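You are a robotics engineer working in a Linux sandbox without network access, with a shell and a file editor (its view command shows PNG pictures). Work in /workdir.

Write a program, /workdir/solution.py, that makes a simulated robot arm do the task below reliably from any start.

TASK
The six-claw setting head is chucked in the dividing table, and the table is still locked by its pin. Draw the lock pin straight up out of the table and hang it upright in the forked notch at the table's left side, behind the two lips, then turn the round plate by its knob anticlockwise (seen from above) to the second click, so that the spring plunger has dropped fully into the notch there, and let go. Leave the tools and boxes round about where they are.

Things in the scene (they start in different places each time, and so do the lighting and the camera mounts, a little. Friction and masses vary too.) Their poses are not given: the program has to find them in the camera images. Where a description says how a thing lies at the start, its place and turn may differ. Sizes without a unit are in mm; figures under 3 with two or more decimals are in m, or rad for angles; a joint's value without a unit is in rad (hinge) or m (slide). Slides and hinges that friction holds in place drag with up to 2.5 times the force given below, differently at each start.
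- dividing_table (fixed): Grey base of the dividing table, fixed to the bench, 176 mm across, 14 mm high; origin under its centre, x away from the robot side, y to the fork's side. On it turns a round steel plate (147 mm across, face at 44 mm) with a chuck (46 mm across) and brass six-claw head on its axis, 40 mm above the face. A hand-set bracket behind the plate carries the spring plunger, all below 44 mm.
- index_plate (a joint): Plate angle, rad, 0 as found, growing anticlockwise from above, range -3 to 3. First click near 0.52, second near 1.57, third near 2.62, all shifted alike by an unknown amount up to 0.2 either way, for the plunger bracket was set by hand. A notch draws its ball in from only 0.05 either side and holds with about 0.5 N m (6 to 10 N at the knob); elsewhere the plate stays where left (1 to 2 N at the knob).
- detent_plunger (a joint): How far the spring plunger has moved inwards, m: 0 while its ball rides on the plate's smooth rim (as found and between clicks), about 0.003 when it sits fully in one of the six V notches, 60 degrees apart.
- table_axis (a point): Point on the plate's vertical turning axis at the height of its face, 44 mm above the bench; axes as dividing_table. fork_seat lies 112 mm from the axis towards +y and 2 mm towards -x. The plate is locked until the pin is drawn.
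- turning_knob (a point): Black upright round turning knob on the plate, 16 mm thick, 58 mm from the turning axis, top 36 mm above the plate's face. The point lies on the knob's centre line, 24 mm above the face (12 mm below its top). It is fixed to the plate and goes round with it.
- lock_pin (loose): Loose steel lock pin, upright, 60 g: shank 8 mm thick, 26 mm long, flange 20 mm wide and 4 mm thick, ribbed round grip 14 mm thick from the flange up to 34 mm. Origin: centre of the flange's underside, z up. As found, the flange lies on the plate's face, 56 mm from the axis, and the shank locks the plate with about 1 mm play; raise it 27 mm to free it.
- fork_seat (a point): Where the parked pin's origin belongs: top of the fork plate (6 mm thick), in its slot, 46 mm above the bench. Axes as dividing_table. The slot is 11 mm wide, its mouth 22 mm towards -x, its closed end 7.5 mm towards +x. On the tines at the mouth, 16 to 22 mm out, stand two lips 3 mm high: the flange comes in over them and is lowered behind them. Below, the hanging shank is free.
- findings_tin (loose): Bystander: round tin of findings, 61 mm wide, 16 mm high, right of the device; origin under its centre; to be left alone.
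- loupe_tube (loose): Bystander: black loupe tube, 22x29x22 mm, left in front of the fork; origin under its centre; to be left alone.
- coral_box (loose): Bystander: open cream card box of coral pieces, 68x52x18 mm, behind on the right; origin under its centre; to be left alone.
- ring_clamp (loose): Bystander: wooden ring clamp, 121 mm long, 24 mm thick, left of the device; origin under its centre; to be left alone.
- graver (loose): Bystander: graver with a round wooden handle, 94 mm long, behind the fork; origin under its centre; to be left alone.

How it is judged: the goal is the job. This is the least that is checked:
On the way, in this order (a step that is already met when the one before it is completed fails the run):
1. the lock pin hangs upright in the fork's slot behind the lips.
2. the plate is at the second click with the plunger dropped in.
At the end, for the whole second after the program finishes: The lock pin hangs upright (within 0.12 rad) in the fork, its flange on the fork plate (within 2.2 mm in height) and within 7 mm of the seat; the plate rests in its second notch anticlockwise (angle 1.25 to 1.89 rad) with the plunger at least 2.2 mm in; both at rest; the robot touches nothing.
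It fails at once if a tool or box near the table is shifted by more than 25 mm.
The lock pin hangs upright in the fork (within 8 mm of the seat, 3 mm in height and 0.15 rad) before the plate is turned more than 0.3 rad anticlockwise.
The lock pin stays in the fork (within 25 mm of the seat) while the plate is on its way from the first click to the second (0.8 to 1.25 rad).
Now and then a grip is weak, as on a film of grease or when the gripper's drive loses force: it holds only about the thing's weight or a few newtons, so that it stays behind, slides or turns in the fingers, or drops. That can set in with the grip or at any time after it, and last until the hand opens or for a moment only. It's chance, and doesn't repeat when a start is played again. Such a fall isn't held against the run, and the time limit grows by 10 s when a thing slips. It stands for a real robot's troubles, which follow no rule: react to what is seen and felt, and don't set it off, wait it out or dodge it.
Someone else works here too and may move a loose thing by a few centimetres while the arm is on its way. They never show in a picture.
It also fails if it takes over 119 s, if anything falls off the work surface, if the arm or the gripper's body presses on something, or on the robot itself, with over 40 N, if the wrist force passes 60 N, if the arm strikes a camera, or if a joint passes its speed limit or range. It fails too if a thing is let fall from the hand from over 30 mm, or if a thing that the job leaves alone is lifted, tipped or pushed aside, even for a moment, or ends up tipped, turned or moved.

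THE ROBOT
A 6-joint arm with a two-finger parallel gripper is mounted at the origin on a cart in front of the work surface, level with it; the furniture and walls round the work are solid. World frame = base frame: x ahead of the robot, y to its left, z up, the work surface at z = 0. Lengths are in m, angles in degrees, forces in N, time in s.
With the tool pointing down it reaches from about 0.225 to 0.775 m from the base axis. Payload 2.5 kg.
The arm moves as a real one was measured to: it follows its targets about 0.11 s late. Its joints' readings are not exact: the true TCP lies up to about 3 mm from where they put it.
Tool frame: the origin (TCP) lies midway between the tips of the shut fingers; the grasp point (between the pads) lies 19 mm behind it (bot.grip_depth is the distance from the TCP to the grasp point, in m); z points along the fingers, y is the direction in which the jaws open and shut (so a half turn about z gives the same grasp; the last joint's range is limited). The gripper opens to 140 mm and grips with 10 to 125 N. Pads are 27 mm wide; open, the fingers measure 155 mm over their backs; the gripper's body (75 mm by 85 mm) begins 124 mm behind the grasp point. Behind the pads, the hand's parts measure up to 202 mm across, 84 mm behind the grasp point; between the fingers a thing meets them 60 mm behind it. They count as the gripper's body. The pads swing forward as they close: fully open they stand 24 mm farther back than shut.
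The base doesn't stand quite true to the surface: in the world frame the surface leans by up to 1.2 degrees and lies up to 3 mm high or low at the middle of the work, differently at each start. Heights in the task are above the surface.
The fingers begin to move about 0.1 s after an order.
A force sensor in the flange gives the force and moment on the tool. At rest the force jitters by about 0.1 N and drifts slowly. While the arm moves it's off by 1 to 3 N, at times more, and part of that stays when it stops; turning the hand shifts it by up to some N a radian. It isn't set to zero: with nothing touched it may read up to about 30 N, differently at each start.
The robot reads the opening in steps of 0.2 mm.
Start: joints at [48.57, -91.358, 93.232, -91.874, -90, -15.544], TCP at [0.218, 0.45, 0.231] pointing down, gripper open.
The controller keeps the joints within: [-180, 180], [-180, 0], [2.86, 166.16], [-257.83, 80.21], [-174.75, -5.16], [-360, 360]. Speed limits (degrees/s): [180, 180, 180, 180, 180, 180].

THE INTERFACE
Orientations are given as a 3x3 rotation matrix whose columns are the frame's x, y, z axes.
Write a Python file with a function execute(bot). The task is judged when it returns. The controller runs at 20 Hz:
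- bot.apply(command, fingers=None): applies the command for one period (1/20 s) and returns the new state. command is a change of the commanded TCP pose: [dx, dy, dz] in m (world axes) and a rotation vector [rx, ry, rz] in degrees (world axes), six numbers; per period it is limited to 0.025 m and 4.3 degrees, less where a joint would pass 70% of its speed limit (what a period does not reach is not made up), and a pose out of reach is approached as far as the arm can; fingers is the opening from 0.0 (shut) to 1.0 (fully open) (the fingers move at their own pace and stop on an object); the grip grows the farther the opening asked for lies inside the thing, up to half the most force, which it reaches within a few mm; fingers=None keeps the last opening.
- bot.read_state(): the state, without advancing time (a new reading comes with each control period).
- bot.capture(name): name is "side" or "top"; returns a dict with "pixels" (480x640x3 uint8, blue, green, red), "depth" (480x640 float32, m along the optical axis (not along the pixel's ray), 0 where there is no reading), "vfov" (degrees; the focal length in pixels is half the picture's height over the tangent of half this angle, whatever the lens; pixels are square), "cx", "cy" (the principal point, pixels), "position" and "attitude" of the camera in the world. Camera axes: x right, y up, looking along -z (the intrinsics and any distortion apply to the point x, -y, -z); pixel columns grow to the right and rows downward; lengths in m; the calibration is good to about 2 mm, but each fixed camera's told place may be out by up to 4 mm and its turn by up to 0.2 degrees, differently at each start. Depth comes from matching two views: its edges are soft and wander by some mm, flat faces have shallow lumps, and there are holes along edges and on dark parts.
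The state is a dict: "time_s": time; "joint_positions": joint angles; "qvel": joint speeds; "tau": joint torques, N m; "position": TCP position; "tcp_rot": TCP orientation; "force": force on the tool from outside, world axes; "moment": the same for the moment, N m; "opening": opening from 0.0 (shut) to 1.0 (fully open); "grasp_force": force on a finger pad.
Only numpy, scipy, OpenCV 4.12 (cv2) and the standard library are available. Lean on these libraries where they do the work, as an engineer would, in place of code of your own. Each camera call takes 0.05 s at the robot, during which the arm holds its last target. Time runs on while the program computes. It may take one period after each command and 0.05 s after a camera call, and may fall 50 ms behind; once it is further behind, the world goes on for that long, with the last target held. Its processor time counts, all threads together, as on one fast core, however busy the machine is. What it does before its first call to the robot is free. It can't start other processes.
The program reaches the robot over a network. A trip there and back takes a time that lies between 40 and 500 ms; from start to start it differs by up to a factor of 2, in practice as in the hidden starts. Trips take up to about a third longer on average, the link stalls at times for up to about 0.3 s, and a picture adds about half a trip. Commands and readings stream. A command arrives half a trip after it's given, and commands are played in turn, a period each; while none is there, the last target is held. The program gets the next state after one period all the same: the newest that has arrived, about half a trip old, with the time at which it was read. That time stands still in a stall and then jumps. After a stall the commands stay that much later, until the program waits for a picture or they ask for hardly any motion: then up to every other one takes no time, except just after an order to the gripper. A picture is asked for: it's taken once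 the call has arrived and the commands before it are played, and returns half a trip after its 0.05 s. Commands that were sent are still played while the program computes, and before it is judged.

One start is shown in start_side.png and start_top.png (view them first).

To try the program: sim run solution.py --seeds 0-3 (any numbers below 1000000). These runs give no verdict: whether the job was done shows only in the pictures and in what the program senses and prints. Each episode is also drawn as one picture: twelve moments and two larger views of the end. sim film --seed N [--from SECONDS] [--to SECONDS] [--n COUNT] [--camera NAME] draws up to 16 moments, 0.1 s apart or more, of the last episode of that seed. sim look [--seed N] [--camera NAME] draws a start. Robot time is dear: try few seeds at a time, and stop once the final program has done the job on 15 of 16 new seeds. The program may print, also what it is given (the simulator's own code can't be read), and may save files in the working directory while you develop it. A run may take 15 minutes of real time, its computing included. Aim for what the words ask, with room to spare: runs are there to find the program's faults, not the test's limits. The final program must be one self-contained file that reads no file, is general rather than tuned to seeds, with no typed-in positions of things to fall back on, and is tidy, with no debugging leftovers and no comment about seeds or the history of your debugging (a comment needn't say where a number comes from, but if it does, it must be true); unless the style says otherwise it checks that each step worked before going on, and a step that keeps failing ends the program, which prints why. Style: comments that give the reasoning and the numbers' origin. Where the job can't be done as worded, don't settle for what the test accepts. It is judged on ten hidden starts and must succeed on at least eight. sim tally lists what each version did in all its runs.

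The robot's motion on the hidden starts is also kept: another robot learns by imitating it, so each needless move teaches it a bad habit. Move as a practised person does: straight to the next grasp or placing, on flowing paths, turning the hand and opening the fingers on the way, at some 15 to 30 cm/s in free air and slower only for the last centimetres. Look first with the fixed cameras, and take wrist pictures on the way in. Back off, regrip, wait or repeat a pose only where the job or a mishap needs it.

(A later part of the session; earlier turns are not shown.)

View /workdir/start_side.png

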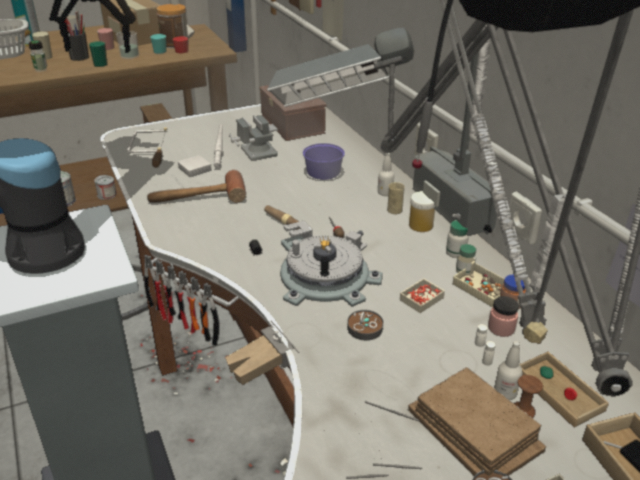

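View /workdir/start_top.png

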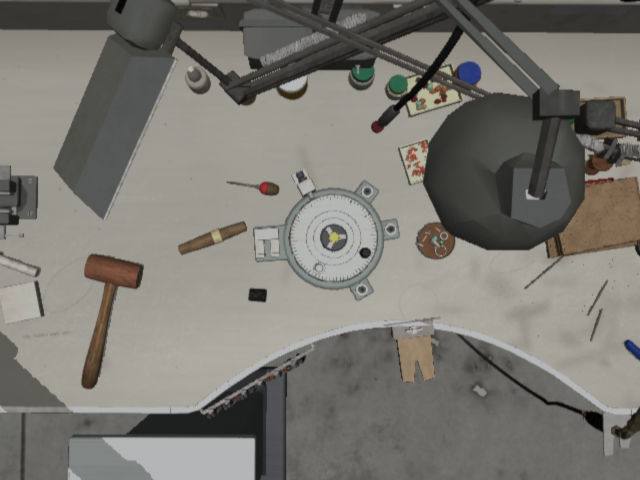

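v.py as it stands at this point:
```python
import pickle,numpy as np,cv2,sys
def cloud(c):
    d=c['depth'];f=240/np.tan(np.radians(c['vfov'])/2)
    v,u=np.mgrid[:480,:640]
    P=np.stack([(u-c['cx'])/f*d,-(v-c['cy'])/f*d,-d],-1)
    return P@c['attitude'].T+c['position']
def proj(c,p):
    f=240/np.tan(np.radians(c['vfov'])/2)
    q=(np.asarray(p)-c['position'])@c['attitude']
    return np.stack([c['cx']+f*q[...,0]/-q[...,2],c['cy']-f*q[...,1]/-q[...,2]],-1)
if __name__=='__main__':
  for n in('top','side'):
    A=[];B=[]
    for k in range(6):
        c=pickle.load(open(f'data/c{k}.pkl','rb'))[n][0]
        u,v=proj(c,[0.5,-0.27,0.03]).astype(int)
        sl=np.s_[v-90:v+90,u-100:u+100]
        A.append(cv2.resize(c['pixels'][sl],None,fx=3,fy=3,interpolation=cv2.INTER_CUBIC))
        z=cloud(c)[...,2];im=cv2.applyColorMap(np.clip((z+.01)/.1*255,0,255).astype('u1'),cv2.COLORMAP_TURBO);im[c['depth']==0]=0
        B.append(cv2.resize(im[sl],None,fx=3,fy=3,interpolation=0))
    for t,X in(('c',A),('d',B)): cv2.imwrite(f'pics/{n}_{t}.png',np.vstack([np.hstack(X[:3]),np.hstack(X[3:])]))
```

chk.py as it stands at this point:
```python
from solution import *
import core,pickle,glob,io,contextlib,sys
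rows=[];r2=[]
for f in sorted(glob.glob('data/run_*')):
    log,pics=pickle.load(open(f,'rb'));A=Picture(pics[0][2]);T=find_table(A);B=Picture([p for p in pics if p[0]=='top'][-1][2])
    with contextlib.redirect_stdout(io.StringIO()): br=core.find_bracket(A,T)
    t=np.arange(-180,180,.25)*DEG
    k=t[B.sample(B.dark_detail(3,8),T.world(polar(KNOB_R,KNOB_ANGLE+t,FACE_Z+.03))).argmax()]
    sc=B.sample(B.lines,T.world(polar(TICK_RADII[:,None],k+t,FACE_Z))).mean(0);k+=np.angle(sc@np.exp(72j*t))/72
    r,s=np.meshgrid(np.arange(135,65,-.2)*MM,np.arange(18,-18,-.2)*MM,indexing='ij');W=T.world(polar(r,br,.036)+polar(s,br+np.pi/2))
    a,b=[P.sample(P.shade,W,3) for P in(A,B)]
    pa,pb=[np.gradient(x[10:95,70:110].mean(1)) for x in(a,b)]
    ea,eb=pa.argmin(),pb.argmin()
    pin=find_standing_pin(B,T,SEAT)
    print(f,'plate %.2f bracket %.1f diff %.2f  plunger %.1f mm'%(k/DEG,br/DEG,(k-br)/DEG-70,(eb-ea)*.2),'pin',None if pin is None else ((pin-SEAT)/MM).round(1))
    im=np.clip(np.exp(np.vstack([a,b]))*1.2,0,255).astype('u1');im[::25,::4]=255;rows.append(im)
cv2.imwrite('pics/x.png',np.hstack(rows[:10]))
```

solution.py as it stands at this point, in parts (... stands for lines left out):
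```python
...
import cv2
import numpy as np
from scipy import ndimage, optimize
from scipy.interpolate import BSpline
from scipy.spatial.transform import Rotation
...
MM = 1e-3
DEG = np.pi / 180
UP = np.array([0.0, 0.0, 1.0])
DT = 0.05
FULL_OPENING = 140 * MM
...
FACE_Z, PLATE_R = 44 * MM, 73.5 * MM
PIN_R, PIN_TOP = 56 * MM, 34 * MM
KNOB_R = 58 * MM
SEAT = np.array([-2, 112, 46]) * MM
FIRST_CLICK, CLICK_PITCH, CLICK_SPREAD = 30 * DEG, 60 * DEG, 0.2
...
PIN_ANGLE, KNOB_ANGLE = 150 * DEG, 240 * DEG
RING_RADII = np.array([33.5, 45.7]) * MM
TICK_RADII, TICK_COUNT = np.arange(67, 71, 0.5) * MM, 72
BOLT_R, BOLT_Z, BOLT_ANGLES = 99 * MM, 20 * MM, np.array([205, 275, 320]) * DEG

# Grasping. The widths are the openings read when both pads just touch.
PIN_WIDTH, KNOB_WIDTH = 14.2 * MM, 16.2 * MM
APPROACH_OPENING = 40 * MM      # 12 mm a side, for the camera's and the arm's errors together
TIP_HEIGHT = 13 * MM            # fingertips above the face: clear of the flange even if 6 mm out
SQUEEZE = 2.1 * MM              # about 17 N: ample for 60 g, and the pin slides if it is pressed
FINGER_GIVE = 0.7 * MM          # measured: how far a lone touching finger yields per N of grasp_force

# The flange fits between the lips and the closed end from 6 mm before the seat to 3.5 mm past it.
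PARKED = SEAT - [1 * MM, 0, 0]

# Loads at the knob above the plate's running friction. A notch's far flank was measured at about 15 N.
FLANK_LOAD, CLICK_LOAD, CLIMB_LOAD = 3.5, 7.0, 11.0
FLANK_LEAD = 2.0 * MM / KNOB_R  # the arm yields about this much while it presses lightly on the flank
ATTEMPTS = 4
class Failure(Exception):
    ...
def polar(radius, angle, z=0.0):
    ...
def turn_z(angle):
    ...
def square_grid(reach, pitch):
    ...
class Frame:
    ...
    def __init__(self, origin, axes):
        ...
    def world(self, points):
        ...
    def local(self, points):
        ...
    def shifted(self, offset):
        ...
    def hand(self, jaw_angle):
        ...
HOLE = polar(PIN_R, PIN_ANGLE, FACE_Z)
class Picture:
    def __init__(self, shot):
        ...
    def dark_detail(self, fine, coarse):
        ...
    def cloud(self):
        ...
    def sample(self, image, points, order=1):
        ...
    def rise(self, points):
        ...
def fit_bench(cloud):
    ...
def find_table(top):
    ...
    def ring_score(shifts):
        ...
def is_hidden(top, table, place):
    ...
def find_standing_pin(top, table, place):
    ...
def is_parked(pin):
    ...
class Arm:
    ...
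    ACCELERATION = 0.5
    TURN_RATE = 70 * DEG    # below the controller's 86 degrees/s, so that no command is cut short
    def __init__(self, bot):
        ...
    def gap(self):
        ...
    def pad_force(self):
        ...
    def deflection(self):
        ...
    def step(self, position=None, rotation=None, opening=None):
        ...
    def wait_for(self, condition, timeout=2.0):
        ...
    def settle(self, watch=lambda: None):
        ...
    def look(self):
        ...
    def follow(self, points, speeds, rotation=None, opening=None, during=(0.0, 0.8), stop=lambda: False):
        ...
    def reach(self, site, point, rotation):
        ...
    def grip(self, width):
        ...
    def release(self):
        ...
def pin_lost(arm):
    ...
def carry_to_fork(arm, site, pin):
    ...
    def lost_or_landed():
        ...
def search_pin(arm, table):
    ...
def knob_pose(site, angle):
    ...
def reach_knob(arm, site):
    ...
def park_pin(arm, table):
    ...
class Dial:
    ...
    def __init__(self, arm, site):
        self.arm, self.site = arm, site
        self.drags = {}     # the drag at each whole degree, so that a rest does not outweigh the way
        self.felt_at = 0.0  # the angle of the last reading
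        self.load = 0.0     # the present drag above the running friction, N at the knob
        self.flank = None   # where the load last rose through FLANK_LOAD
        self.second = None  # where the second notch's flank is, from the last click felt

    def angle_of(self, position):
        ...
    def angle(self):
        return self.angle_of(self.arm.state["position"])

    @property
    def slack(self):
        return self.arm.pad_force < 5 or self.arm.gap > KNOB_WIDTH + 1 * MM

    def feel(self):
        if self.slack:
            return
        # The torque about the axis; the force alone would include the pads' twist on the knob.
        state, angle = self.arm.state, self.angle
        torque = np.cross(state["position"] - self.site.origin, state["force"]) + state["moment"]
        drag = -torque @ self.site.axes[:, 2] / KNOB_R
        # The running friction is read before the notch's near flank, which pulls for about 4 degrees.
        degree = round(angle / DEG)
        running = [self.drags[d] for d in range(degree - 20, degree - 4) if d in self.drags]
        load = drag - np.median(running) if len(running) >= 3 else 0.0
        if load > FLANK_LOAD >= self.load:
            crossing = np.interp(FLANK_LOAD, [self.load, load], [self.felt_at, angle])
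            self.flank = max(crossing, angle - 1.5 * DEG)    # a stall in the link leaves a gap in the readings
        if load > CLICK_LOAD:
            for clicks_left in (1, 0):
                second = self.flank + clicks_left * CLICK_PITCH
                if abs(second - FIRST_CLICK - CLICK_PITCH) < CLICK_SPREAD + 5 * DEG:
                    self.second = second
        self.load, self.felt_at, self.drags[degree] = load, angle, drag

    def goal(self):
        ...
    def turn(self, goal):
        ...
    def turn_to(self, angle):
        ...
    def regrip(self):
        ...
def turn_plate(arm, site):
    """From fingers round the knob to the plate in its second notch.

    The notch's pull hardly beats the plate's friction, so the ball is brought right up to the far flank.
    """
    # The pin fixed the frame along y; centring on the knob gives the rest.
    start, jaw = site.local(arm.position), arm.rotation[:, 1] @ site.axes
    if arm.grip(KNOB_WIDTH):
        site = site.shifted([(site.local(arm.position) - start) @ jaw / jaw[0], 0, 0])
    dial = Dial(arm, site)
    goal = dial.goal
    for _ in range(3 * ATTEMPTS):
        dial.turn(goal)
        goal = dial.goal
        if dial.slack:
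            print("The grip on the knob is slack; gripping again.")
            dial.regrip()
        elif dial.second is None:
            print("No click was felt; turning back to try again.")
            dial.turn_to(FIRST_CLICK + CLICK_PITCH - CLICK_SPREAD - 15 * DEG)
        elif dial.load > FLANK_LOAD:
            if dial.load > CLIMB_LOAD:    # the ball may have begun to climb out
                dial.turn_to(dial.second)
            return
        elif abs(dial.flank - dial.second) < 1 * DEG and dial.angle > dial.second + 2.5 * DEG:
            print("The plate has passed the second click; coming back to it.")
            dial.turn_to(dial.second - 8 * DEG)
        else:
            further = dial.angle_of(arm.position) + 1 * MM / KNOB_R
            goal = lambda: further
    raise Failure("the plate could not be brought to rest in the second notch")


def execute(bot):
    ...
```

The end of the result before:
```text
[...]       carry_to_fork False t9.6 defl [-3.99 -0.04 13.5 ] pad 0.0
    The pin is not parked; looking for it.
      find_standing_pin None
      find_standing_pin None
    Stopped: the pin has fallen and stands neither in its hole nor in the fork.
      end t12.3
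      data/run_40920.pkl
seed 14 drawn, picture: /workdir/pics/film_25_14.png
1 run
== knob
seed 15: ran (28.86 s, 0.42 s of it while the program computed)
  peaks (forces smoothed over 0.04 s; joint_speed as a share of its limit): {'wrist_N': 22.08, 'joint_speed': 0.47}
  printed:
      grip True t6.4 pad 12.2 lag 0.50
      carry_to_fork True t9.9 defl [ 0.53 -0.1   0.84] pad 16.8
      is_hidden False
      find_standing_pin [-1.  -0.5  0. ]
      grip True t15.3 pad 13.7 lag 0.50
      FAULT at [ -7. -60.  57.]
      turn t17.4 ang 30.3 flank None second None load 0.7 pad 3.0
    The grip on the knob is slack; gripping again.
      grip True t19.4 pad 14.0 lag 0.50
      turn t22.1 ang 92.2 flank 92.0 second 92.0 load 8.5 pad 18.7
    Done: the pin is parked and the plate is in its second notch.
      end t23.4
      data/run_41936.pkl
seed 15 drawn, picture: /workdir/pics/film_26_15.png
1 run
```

```bash
cd /workdir; cat > t6.py <<'E'
from solution import *
from v import proj
import pickle,glob,sys
o=[]
for f in sys.argv[1:]:
    log,pics=pickle.load(open(f'data/run_{f}.pkl','rb'));T=find_table(Picture(pics[0][2]));row=[]
    for n,i,p in (pics[0],pics[1],pics[-1]):
        u,v=proj(p,T.world([-.03,0.06,.03])).astype(int);row.append(cv2.resize(p['pixels'][v-80:v+80,u-80:u+80],None,fx=3,fy=3,interpolation=2))
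    p=pics[1][2];u,v=proj(p,T.world([-.03,0.06,.03])).astype(int);z=np.nan_to_num((Picture(p).cloud()-Picture(pics[0][2]).cloud())[v-80:v+80,u-80:u+80,2])
    row.append(cv2.resize(cv2.applyColorMap(np.clip(128+z*6400,0,255).astype('u1'),20),None,fx=3,fy=3,interpolation=0))
    o.append(np.hstack(row))
cv2.imwrite('pics/y.png',np.vstack(o))
E
python3 t6.py 40901 46176 40920; python3 chk.py
```

View /workdir/pics/y.png

```text
data/run_40901.pkl plate -0.07 bracket 16.8 diff -86.87  plunger 0.0 mm pin None
data/run_40920.pkl plate -1.12 bracket 23.5 diff -94.62  plunger 0.0 mm pin None
data/run_41318.pkl plate 82.10 bracket 11.9 diff 0.20  plunger 3.4 mm pin [ 0.5 -2.   0. ]
data/run_41936.pkl plate 91.77 bracket 21.7 diff 0.07  plunger 3.4 mm pin [-1.  -0.5  0. ]
data/run_45352.pkl plate 90.38 bracket 20.5 diff -0.12  plunger 2.8 mm pin [-0.5  0.   0. ]
data/run_46176.pkl plate -0.01 bracket 10.6 diff -80.61  plunger 0.0 mm pin None
```

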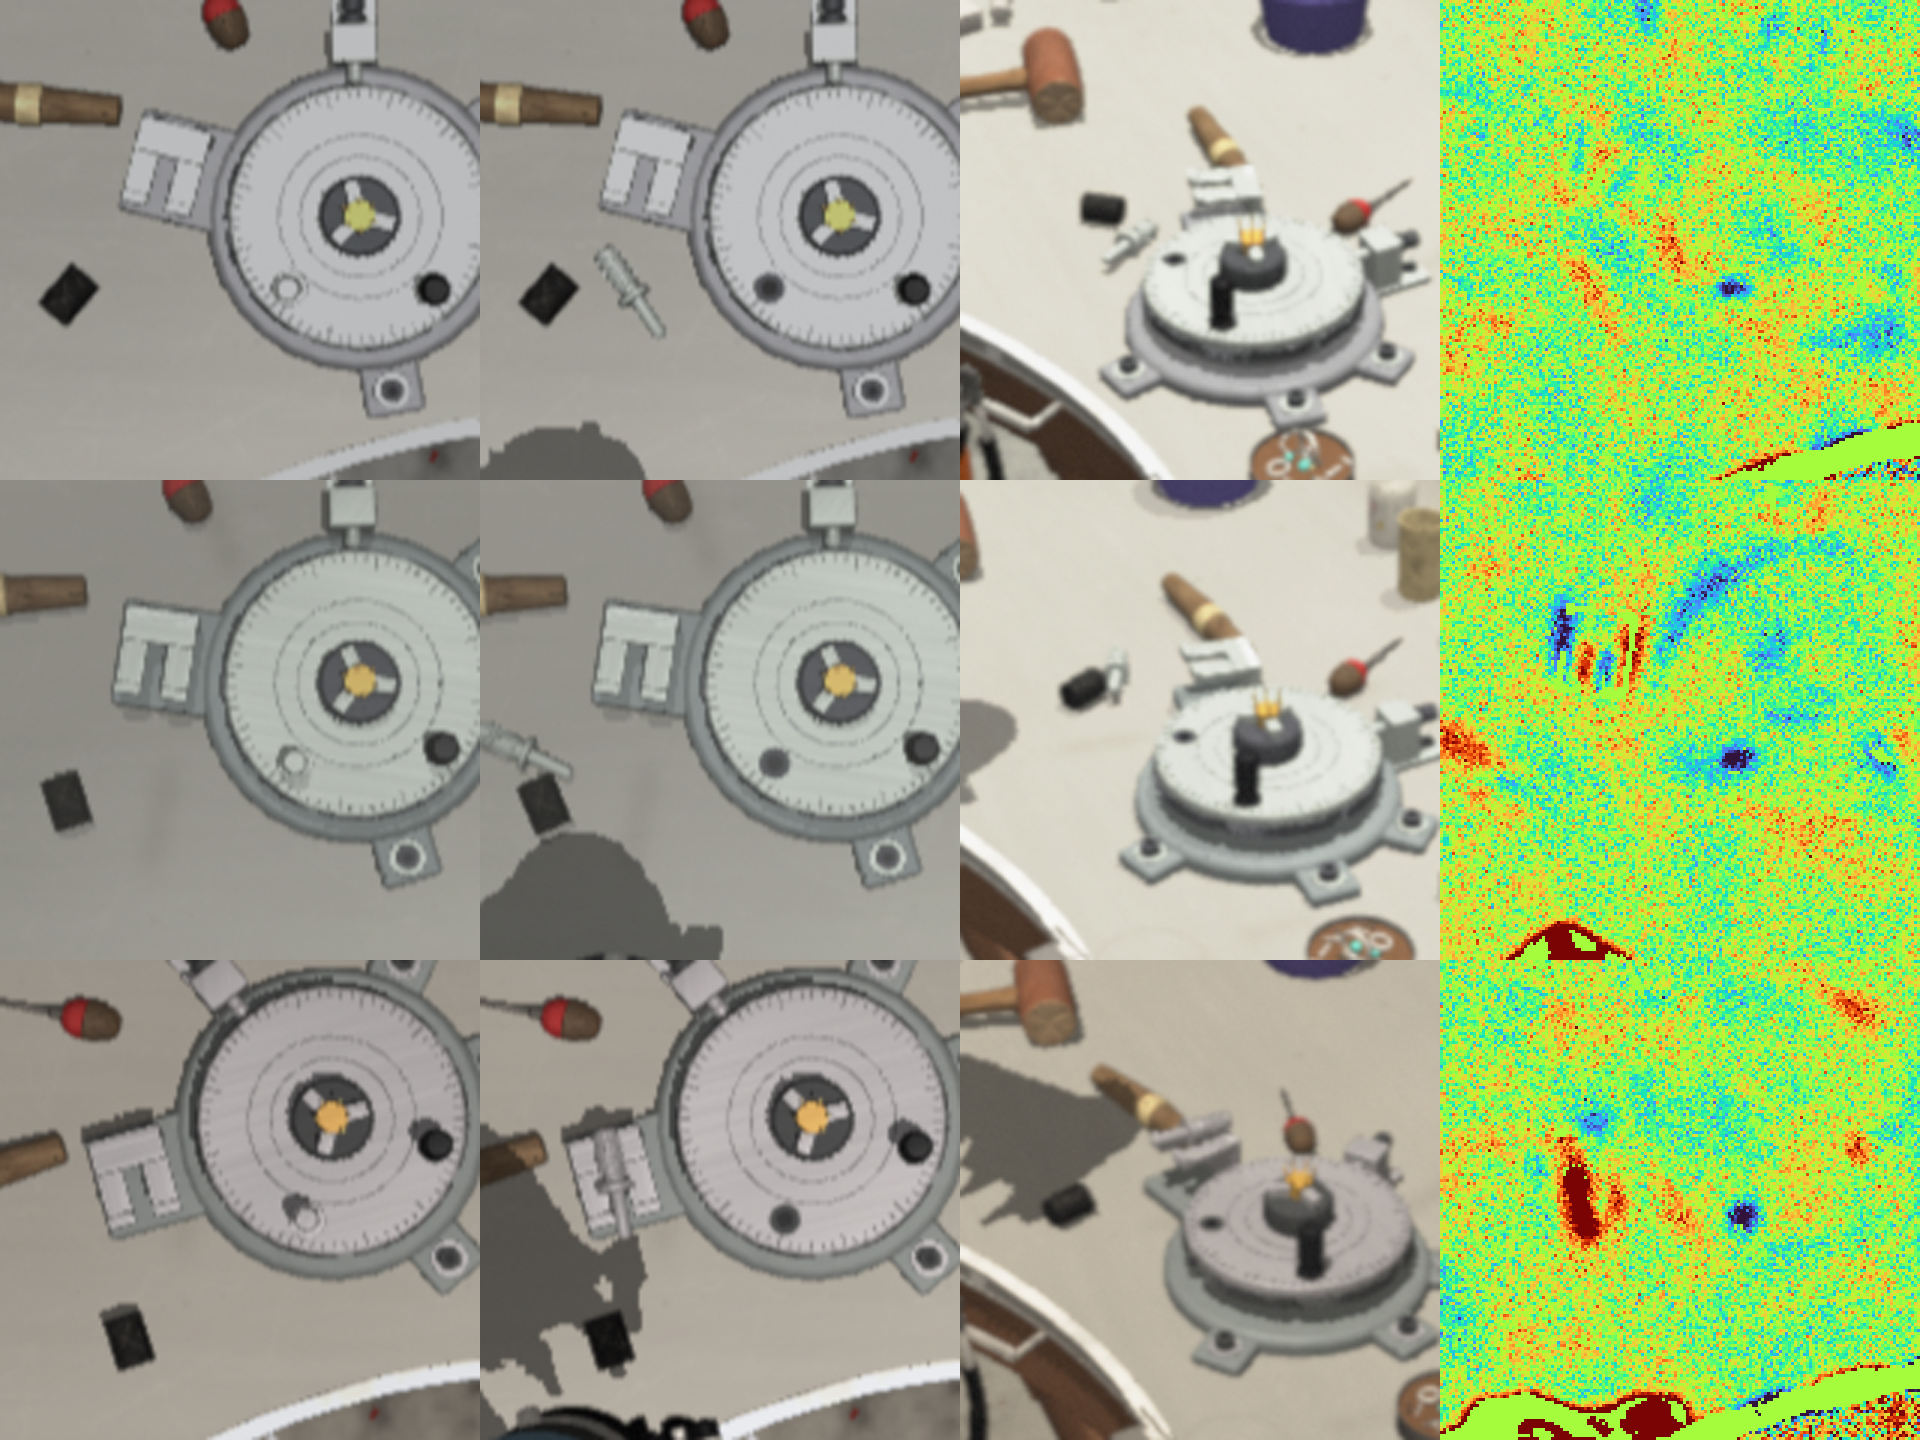

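```bash
cd /workdir; rm data/run_*; (cat solution.py wrap.py; cat <<'E'
_feel = Dial.feel
def _f(d):
    _feel(d)
    if d.angle < 60 * DEG: d.second = None
Dial.feel = _f
E
) > f_miss.py; (cat solution.py wrap.py; cat <<'E'
_c = carry_to_fork; _n = [0]
def carry_to_fork(a, s, p):
    global PARKED
    keep = PARKED
    if not _n[0]: PARKED = SEAT - [9 * MM, 0, -2 * MM]
    _n[0] += 1
    r = _c(a, s, p); PARKED = keep; return r
E
) > f_lip.py; sim run f_miss.py --seeds 16; sim run f_lip.py --seeds 17; python3 chk.py
```

```text
seed 16: ran (34.98 s, 0.33 s of it while the program computed)
  peaks (forces smoothed over 0.04 s; joint_speed as a share of its limit): {'wrist_N': 32.15, 'joint_speed': 0.47}
  printed:
      grip True t6.3 pad 17.2 lag 0.50
      carry_to_fork True t9.8 defl [ 0.67 -0.28  0.92] pad 18.4
      is_hidden False
      find_standing_pin [-1. -1.  0.]
      grip True t15.3 pad 15.2 lag 0.50
      turn t20.6 ang 106.5 flank 104.4 second 94.0 load 1.7 pad 19.2
      turn t21.4 ang 107.5 flank 104.4 second 94.0 load 2.3 pad 19.2
      turn t22.2 ang 108.5 flank 104.4 second 94.0 load 1.8 pad 19.1
      turn t23.0 ang 109.5 flank 104.4 second 94.0 load 0.5 pad 19.1
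      turn t23.8 ang 110.5 flank 104.4 second 94.0 load 1.1 pad 19.1
      turn t24.6 ang 111.3 flank 104.4 second 94.0 load 3.0 pad 19.1
      turn t25.4 ang 112.5 flank 104.4 second 94.0 load 0.3 pad 19.1
      turn t26.2 ang 113.4 flank 104.4 second 94.0 load 0.9 pad 19.1
      turn t27.0 ang 114.4 flank 104.4 second 94.0 load 0.7 pad 19.1
      turn t27.8 ang 115.4 flank 104.4 second 94.0 load 1.2 pad 19.1
      turn t28.6 ang 116.4 flank 104.4 second 94.0 load 1.6 pad 19.1
      turn t29.4 ang 117.4 flank 104.4 second 94.0 load 1.3 pad 19.1
    Stopped: the plate could not be brought to rest in the second notch.
      end t29.4
      data/run_42511.pkl
seed 16 drawn, picture: /workdir/pics/film_27_16.png
1 run
seed 17: ran (41.64 s, 0.2 s of it while the program computed)
  peaks (forces smoothed over 0.04 s; joint_speed as a share of its limit): {'wrist_N': 42.02, 'joint_speed': 0.48}
  printed:
      grip True t6.6 pad 15.2 lag 0.55
      carry_to_fork True t11.7 defl [ 0.83 -0.3   1.08] pad 18.0
      is_hidden False
      find_standing_pin [-8.5  0.   0. ]
    The pin is not parked; looking for it.
      find_standing_pin None
      find_standing_pin [-0.5  0.   0. ]
      grip True t21.8 pad 13.0 lag 0.60
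      carry_to_fork True t24.1 defl [ 0.    0.   -0.01] pad 19.7
      is_hidden False
      find_standing_pin [ 1. -1.  0.]
      grip True t29.9 pad 14.4 lag 0.60
      turn t33.6 ang 84.8 flank 84.2 second 84.2 load 12.3 pad 18.8
      turn t34.5 ang 83.9 flank 84.2 second 84.2 load 12.3 pad 18.8
    Done: the pin is parked and the plate is in its second notch.
      end t35.9
      data/run_43760.pkl
seed 17 drawn, picture: /workdir/pics/film_28_17.png
1 run
data/run_42511.pkl plate 120.17 bracket 22.8 diff 27.37  plunger 0.0 mm pin [-1. -1.  0.]
data/run_43760.pkl plate 83.53 bracket 13.5 diff 0.03  plunger 2.6 mm pin [ 1. -1.  0.]
```

```bash
cd /workdir; cat > t7.py <<'E'
from solution import *
import pickle,sys
log,pics=pickle.load(open(f'data/run_{sys.argv[1]}.pkl','rb'));T=find_table(Picture(pics[0][2]));f0=log[100][2]['force'];p=log[0][2]['position'].copy()
for i,(c,f,s) in enumerate(log):
    p+=c[:3]
    if any(float(a)<s['time_s']<float(b) for a,b in zip(sys.argv[2::2],sys.argv[3::2])) and i%2: print('%.2f'%s['time_s'],(T.local(p)/MM).round(1),(T.local(s['position'])/MM).round(1),((s['force']-f0)@T.axes).round(1),round(s['grasp_force'],1),round(s['opening']*140,1))
E
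python3 t7.py 43760 9 11.8 21 24.4
```

```text
9.05 [-11.  110.5  64.3] [-16.2 110.5  77.9] [ 1.7 -0.3 -0.4] 16.8 12.8
9.17 [-11.  110.5  62.6] [-12.4 110.4  76.2] [0.7 0.5 0.1] 16.8 12.8
9.28 [-11.  110.5  61.2] [-11.2 110.5  73. ] [ 0.4  0.7 -0.4] 16.8 12.8
9.37 [-11.  110.5  60.1] [-11.1 110.5  70.4] [ 0.8  0.3 -0.5] 16.8 12.8
9.46 [-11.  110.5  60.1] [-11.  110.5  68.1] [ 0.9  0.4 -0.9] 16.8 12.8
9.57 [-11.  110.5  60.1] [-11.  110.5  65.6] [ 0.7  0.5 -0.6] 16.8 12.8
9.68 [-11.  110.5  60.1] [-11.  110.5  63.8] [ 0.5 -0.6 -1.3] 16.8 12.8
9.78 [-11.  110.5  60.1] [-11.  110.5  62.2] [ 0.9 -0.3 -1.3] 16.8 12.8
9.87 [-11.  110.5  60.1] [-10.8 110.4  61.2] [0.1 0.3 6.9] 17.3 12.8
9.97 [-11.  110.5  60.1] [-10.7 110.4  60.4] [ 2.8 -0.5 -0.9] 16.7 12.8
10.06 [-11.  110.5  60.1] [-10.7 110.4  60.2] [ 3.  -0.8 -0.2] 16.7 12.8
10.17 [-11.  110.5  59.2] [-10.7 110.4  60.2] [ 2.8 -0.5 -0.3] 16.7 12.8
10.28 [-11.  110.5  58.9] [-10.7 110.4  60.2] [ 3.  -0.2 -0.1] 16.8 12.8
10.38 [-11.  110.5  58.9] [-10.7 110.4  60.2] [ 3.  -0.7  0.2] 16.7 12.8
10.47 [-11.  110.5  58.9] [-10.7 110.4  60.2] [ 3.  -0.3 -0.1] 16.8 12.8
10.57 [-11.  110.5  58.9] [-10.7 110.4  60.2] [ 3.  -0.3 -0. ] 16.8 12.8
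10.68 [-11.  110.5  58.9] [-10.6 110.4  59.9] [ 2.7 -0.4  0.7] 16.8 12.8
10.75 [-11.  110.5  58.9] [-10.6 110.4  59.4] [ 3.2 -0.3  0.4] 16.8 12.8
10.88 [-11.  110.5  58.9] [-10.6 110.4  59.1] [ 3.5 -0.3  0.4] 16.8 12.8
10.97 [-11.  110.5  58. ] [-10.6 110.4  59.1] [ 3.1 -0.4  0.5] 16.8 12.8
11.07 [-11.  110.5  57.7] [-10.6 110.4  59.1] [ 3.2 -0.3  0.9] 16.8 12.8
11.17 [-11.  110.5  57.7] [-10.6 110.4  59.1] [ 3.3 -0.1  0.4] 16.8 12.8
11.27 [-11.  110.5  57.7] [-10.6 110.4  59.1] [ 3.  -0.3  0.6] 16.8 12.8
11.38 [-11.  110.5  57.7] [-10.6 110.4  59.1] [ 3.2 -0.5  0.7] 16.8 12.8
11.47 [-11.  110.5  57.7] [-10.4 110.3  58.9] [2.  0.5 7.2] 17.3 12.8
11.57 [-11.  110.5  57.7] [-10.2 110.2  58.8] [-0.1  1.9 15.1] 18.0 12.8
11.68 [-11.  110.5  57.7] [-10.1 110.2  58.8] [-0.7  1.8 15.8] 18.0 12.8
11.76 [-11.  110.5  57.7] [-10.1 110.2  58.8] [-0.6  2.2 15.7] 18.0 12.8
21.03 [-10.5 110.5  59. ] [-10.5 110.5  59. ] [0.9 0.2 0.4] 0.0 20.6
21.13 [-10.5 110.5  59. ] [-10.5 110.5  59. ] [0.7 0.3 0.1] 0.0 17.6
21.23 [-10.5 110.5  59. ] [-10.5 110.5  59. ] [0.5 0.8 0.4] 0.0 14.9
21.33 [-10.5 110.5  59. ] [-10.5 110.5  59. ] [1.1 0.4 0.4] 0.0 14.9
21.43 [-10.5 110.5  59. ] [-10.5 110.5  59. ] [1.  0.2 0.1] 0.0 14.9
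21.53 [-10.5 110.5  59. ] [-10.5 110.5  59. ] [ 1.3  0.3 -0. ] 0.0 14.9
21.62 [-10.5 110.5  59. ] [-10.5 110.5  59. ] [ 0.9  0.4 -0.1] 0.0 14.9
21.72 [-10.5 110.5  59. ] [-10.5 110.5  59. ] [0.8 0.3 0. ] 0.0 14.9
21.82 [-10.5 110.5  59. ] [-10.5 110.4  59. ] [1.  0.7 3. ] 13.0 12.9
21.93 [-10.5 110.5  61.3] [-10.4 110.4  59.1] [1.3 0.5 1. ] 16.9 12.8
22.01 [-10.4 110.5  65.2] [-10.4 110.4  59.1] [0.7 0.3 1.2] 16.9 12.8
22.12 [-10.1 110.5  69.2] [-10.4 110.4  59.1] [0.9 0.3 1.2] 16.9 12.8
22.23 [ -9.4 110.4  73. ] [-10.4 110.4  59.1] [1.  0.3 1. ] 16.9 12.8
22.32 [ -7.8 110.4  76.5] [-10.4 110.4  59.1] [1.2 0.6 1.4] 16.9 12.8
22.43 [ -4.8 110.4  76.5] [-10.6 110.5  59.7] [ 1.4  0.5 -1.1] 16.7 12.8
22.53 [ -3.2 110.4  73.3] [-10.5 110.5  62.5] [ 1.3 -0.   0. ] 16.7 12.8
22.63 [ -3.  110.4  70.2] [-10.3 110.5  66.3] [ 1.1  0.  -0.8] 16.7 12.8
22.73 [ -3.  110.4  67.5] [ -9.9 110.5  70.2] [ 1.1  0.3 -0.7] 16.7 12.8
22.83 [ -3.  110.4  65.1] [ -9.  110.5  74. ] [ 0.3  0.4 -0.7] 16.7 12.8
22.93 [ -3.  110.4  63.1] [ -6.8 110.4  76.3] [ 0.4 -0.2 -0.5] 7.8 13.3
23.03 [ -3.  110.4  61.3] [ -4.3 110.4  75.2] [ 1.2 -0.2 -0.8] 14.0 12.8
23.10 [ -3.  110.4  59.8] [ -3.5 110.4  73.4] [ 0.4  0.5 -0. ] 15.0 12.6
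23.23 [ -3.  110.4  58.5] [ -3.1 110.5  69.6] [ 1.2  0.1 -0. ] 15.0 12.6
23.33 [ -3.  110.4  58. ] [ -3.  110.5  66.8] [ 1.1  0.4 -0.2] 15.0 12.6
23.43 [ -3.  110.4  58. ] [ -2.7 110.3  64.9] [-1.7  2.3 18.5] 16.3 12.6
23.53 [ -3.  110.4  58. ] [ -1.7 109.7  64.5] [-3.7  3.5 32.9] 17.3 12.6
23.62 [ -3.  110.4  58. ] [ -1.3 109.6  63.4] [-3.5  3.2 35.3] 18.1 12.6
23.73 [ -3.  110.4  58. ] [ -1.1 109.6  62. ] [-3.2  4.1 37.7] 18.9 12.6
23.83 [ -3.  110.4  58. ] [ -1.  109.6  61. ] [-3.7  4.3 39.9] 19.6 12.6
23.93 [ -3.  110.4  58. ] [ -1.  109.6  60.9] [-4.9  4.4 41.6] 19.7 12.6
24.02 [ -2.  110.   59.4] [ -1.  109.6  60.9] [-4.7  4.7 41.6] 19.7 12.6
24.13 [ -1.  109.6  60.9] [ -1.  109.6  60.9] [-4.9  4.5 41.8] 19.7 12.6
24.22 [ -1.  109.6  60.9] [ -1.  109.6  60.9] [-4.5  4.6 41.7] 19.7 12.6
24.33 [ -1.  109.6  60.9] [ -1.  109.6  60.9] [-5.   4.7 41.8] 19.7 12.6
```

```bash
cd /workdir; python3 - <<'E'
s=open('solution.py').read()
def rep(a,b):
    global s
    assert s.count(a)==1,a
    s=s.replace(a,b)
rep("SQUEEZE = 2.1 * MM              # about 17 N:","SQUEEZE = 1.9 * MM              # about 15 N:")
rep("""        self.second = None  # where the second notch's flank is, from the last click felt
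""","""        self.second = None  # where the second notch's flank is, from the last click felt
        self.reached = False    # whether that click was the second itself
""")
rep("""                    self.second = second
""","""                    self.second, self.reached = second, clicks_left == 0
""")
rep("""    def feel(self):
""","""    @property
    def on_flank(self):
        \"\"\"In a notch the load stands above the friction, and well above the pull felt just before.\"\"\"
        degree = round(self.felt_at / DEG)
        pull = min(self.drags.get(d, np.inf) for d in range(degree - 6, degree + 1))
        return self.load > FLANK_LOAD and self.drags[degree] - pull > 1.5 * FLANK_LOAD

    def feel(self):
""")
a=s.index("        elif dial.second is None:\n            print(\"No click");b=s.index("        else:\n            further")
s=s[:a]+'''        elif dial.reached and dial.angle > dial.second + 2.5 * DEG:
            print("The plate has passed the second click; coming back to it.")
            dial.turn_to(dial.second - 8 * DEG)
        elif dial.second is None or dial.angle > dial.second + 5 * DEG:
            print("The second click was not felt; turning back to try again.")
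            dial.second = None
            dial.turn_to(FIRST_CLICK + CLICK_PITCH - CLICK_SPREAD - 15 * DEG)
        elif dial.on_flank:
            if dial.load > CLIMB_LOAD:    # the ball may have begun to climb out
                dial.turn_to(dial.second)
            return
'''+s[b:]
rep("        else:\n            further","        else:    # not quite there yet\n            further")
rep("""        self.drags = {}     # the""","""        self.drags = {}         # the""")
rep("self.felt_at = 0.0  #","self.felt_at = 0.0      #");rep("self.load = 0.0     #","self.load = 0.0         #")
rep("self.flank = None   #","self.flank = None       #");rep("self.second = None  #","self.second = None      #")
open('solution.py','w').write(s)
E
rm data/run_*; (cat solution.py wrap.py; cat <<'E'
_feel = Dial.feel
def _f(d):
    _feel(d)
    if d.angle < 60 * DEG: d.second = None
Dial.feel = _f
E
) > f_miss.py; sim run f_miss.py --seeds 16,18; python3 chk.py
```

```text
seed 16: ran (30.63 s, 0.32 s of it while the program computed)
  peaks (forces smoothed over 0.04 s; joint_speed as a share of its limit): {'wrist_N': 21.94, 'joint_speed': 0.47}
  printed:
      grip True t6.2 pad 11.9 lag 0.50
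      carry_to_fork True t9.7 defl [ 0.69 -0.29  0.96] pad 16.5
      is_hidden False
      find_standing_pin [-1. -1.  0.]
      grip True t15.1 pad 13.1 lag 0.50
      turn t20.4 ang 105.9 flank 103.8 second 93.2 load 0.7 pad 17.7
    The plate has passed the second click; coming back to it.
      turn t21.9 ang 85.6 flank 103.8 second 93.2 load 0.7 pad 18.0
      turn t23.1 ang 93.7 flank 93.2 second 93.2 load 11.4 pad 18.1
      turn t24.0 ang 93.0 flank 93.2 second 93.2 load 11.4 pad 18.1
    Done: the pin is parked and the plate is in its second notch.
      end t25.3
      data/run_42511.pkl
seed 18: ran (32.34 s, 0.32 s of it while the program computed)
  peaks (forces smoothed over 0.04 s; joint_speed as a share of its limit): {'wrist_N': 22.89, 'joint_speed': 0.47}
  printed:
      grip True t7.3 pad 15.1 lag 0.75
      carry_to_fork True t11.0 defl [ 0.44 -0.12  0.68] pad 15.8
      is_hidden False
      find_standing_pin [ 0.  -0.5  0. ]
      grip True t16.8 pad 16.9 lag 0.75
      turn t22.4 ang 108.2 flank 101.0 second 101.0 load 0.7 pad 17.0
    The plate has passed the second click; coming back to it.
      turn t24.0 ang 93.7 flank 101.0 second 101.0 load 0.7 pad 17.8
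      turn t25.4 ang 101.3 flank 101.0 second 101.0 load 9.0 pad 17.9
    Done: the pin is parked and the plate is in its second notch.
      end t26.7
      data/run_39248.pkl
seed 16 drawn, picture: /workdir/pics/film_30_16.png
seed 18 drawn, picture: /workdir/pics/film_30_18.png
2 run
data/run_39248.pkl plate 100.91 bracket 30.4 diff 0.51  plunger 3.2 mm pin [ 0.  -0.5  0. ]
data/run_42511.pkl plate 92.81 bracket 22.8 diff 0.01  plunger 3.2 mm pin [-1. -1.  0.]
```

```bash
cd /workdir; sim run solution.py --seeds 100-107; sim run solution.py --seeds 108-115
```

```text
seed 100: ran (25.09 s, 0.11 s of it while the program computed)
  peaks (forces smoothed over 0.04 s; joint_speed as a share of its limit): {'wrist_N': 26.66, 'joint_speed': 0.46}
  printed:
    Done: the pin is parked and the plate is in its second notch.
seed 101: ran (21.52 s, 0.12 s of it while the program computed)
  peaks (forces smoothed over 0.04 s; joint_speed as a share of its limit): {'wrist_N': 19.76, 'joint_speed': 0.45}
  printed:
    Done: the pin is parked and the plate is in its second notch.
seed 102: ran (21.86 s, 0.08 s of it while the program computed)
  peaks (forces smoothed over 0.04 s; joint_speed as a share of its limit): {'wrist_N': 19.04, 'joint_speed': 0.46}
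  printed:
    Done: the pin is parked and the plate is in its second notch.
seed 103: ran (25.57 s, 0.13 s of it while the program computed)
  peaks (forces smoothed over 0.04 s; joint_speed as a share of its limit): {'wrist_N': 18.61, 'joint_speed': 0.45}
  printed:
    Done: the pin is parked and the plate is in its second notch.
seed 104: ran (24.4 s, 0.12 s of it while the program computed)
  peaks (forces smoothed over 0.04 s; joint_speed as a share of its limit): {'wrist_N': 29.34, 'joint_speed': 0.47}
  printed:
    Done: the pin is parked and the plate is in its second notch.
seed 105: ran (23.21 s, 0.08 s of it while the program computed)
  peaks (forces smoothed over 0.04 s; joint_speed as a share of its limit): {'wrist_N': 21.35, 'joint_speed': 0.45}
  printed:
    Done: the pin is parked and the plate is in its second notch.
seed 106: ran (47.13 s, 0.18 s of it while the program computed)
  peaks (forces smoothed over 0.04 s; joint_speed as a share of its limit): {'wrist_N': 23.45, 'joint_speed': 0.45}
  printed:
    The pin is not parked; looking for it.
    The plate has passed the second click; coming back to it.
    The plate has passed the second click; coming back to it.
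    The plate has passed the second click; coming back to it.
    The plate has passed the second click; coming back to it.
    The plate has passed the second click; coming back to it.
    The plate has passed the second click; coming back to it.
    Stopped: the plate could not be brought to rest in the second notch.
seed 107: ran (21.97 s, 0.16 s of it while the program computed)
  peaks (forces smoothed over 0.04 s; joint_speed as a share of its limit): {'wrist_N': 20.35, 'joint_speed': 0.44}
  printed:
    Done: the pin is parked and the plate is in its second notch.
seed 100 drawn, picture: /workdir/pics/film_38_100.png
seed 101 drawn, picture: /workdir/pics/film_38_101.png
seed 102 drawn, picture: /workdir/pics/film_38_102.png
seed 103 drawn, picture: /workdir/pics/film_38_103.png
seed 104 drawn, picture: /workdir/pics/film_38_104.png
seed 105 drawn, picture: /workdir/pics/film_38_105.png
seed 106 drawn, picture: /workdir/pics/film_38_106.png
seed 107 drawn, picture: /workdir/pics/film_38_107.png
8 run
seed 108: ran (21.27 s, 0.16 s of it while the program computed)
  peaks (forces smoothed over 0.04 s; joint_speed as a share of its limit): {'wrist_N': 20.39, 'joint_speed': 0.46}
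  printed:
    Done: the pin is parked and the plate is in its second notch.
seed 109: ran (21.82 s, 0.07 s of it while the program computed)
  peaks (forces smoothed over 0.04 s; joint_speed as a share of its limit): {'wrist_N': 21.51, 'joint_speed': 0.47}
  printed:
    Done: the pin is parked and the plate is in its second notch.
seed 110: ran (23.16 s, 0.1 s of it while the program computed)
  peaks (forces smoothed over 0.04 s; joint_speed as a share of its limit): {'wrist_N': 21.99, 'joint_speed': 0.46}
  printed:
    Done: the pin is parked and the plate is in its second notch.
seed 111: ran (17.06 s, 0.1 s of it while the program computed)
  peaks (forces smoothed over 0.04 s; joint_speed as a share of its limit): {'wrist_N': 13.53, 'joint_speed': 0.44}
  printed:
    The pin is not parked; looking for it.
    Stopped: the pin has fallen and stands neither in its hole nor in the fork.
seed 112: ran (21.56 s)
  peaks (forces smoothed over 0.04 s; joint_speed as a share of its limit): {'wrist_N': 24.29, 'joint_speed': 0.47}
  printed:
    Done: the pin is parked and the plate is in its second notch.
seed 113: ran (52.8 s, 0.32 s of it while the program computed)
  peaks (forces smoothed over 0.04 s; joint_speed as a share of its limit): {'wrist_N': 12.29, 'joint_speed': 0.45}
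  printed:
    The pin is not parked; looking for it.
    The pin is not parked; looking for it.
    The pin is not parked; looking for it.
    The pin is not parked; looking for it.
    Stopped: the pin could not be parked in 4 attempts.
seed 114: ran (22.43 s, 0.15 s of it while the program computed)
  peaks (forces smoothed over 0.04 s; joint_speed as a share of its limit): {'wrist_N': 31.29, 'joint_speed': 0.44}
  printed:
    Done: the pin is parked and the plate is in its second notch.
seed 115: ran (22.67 s, 0.1 s of it while the program computed)
  peaks (forces smoothed over 0.04 s; joint_speed as a share of its limit): {'wrist_N': 21.68, 'joint_speed': 0.45}
  printed:
    Done: the pin is parked and the plate is in its second notch.
seed 108 drawn, picture: /workdir/pics/film_46_108.png
seed 109 drawn, picture: /workdir/pics/film_46_109.png
seed 110 drawn, picture: /workdir/pics/film_46_110.png
seed 111 drawn, picture: /workdir/pics/film_46_111.png
seed 112 drawn, picture: /workdir/pics/film_46_112.png
seed 113 drawn, picture: /workdir/pics/film_46_113.png
seed 114 drawn, picture: /workdir/pics/film_46_114.png
seed 115 drawn, picture: /workdir/pics/film_46_115.png
8 run
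```

View /workdir/pics/film_38_106.png

View /workdir/pics/film_46_111.png

View /workdir/pics/film_46_113.png

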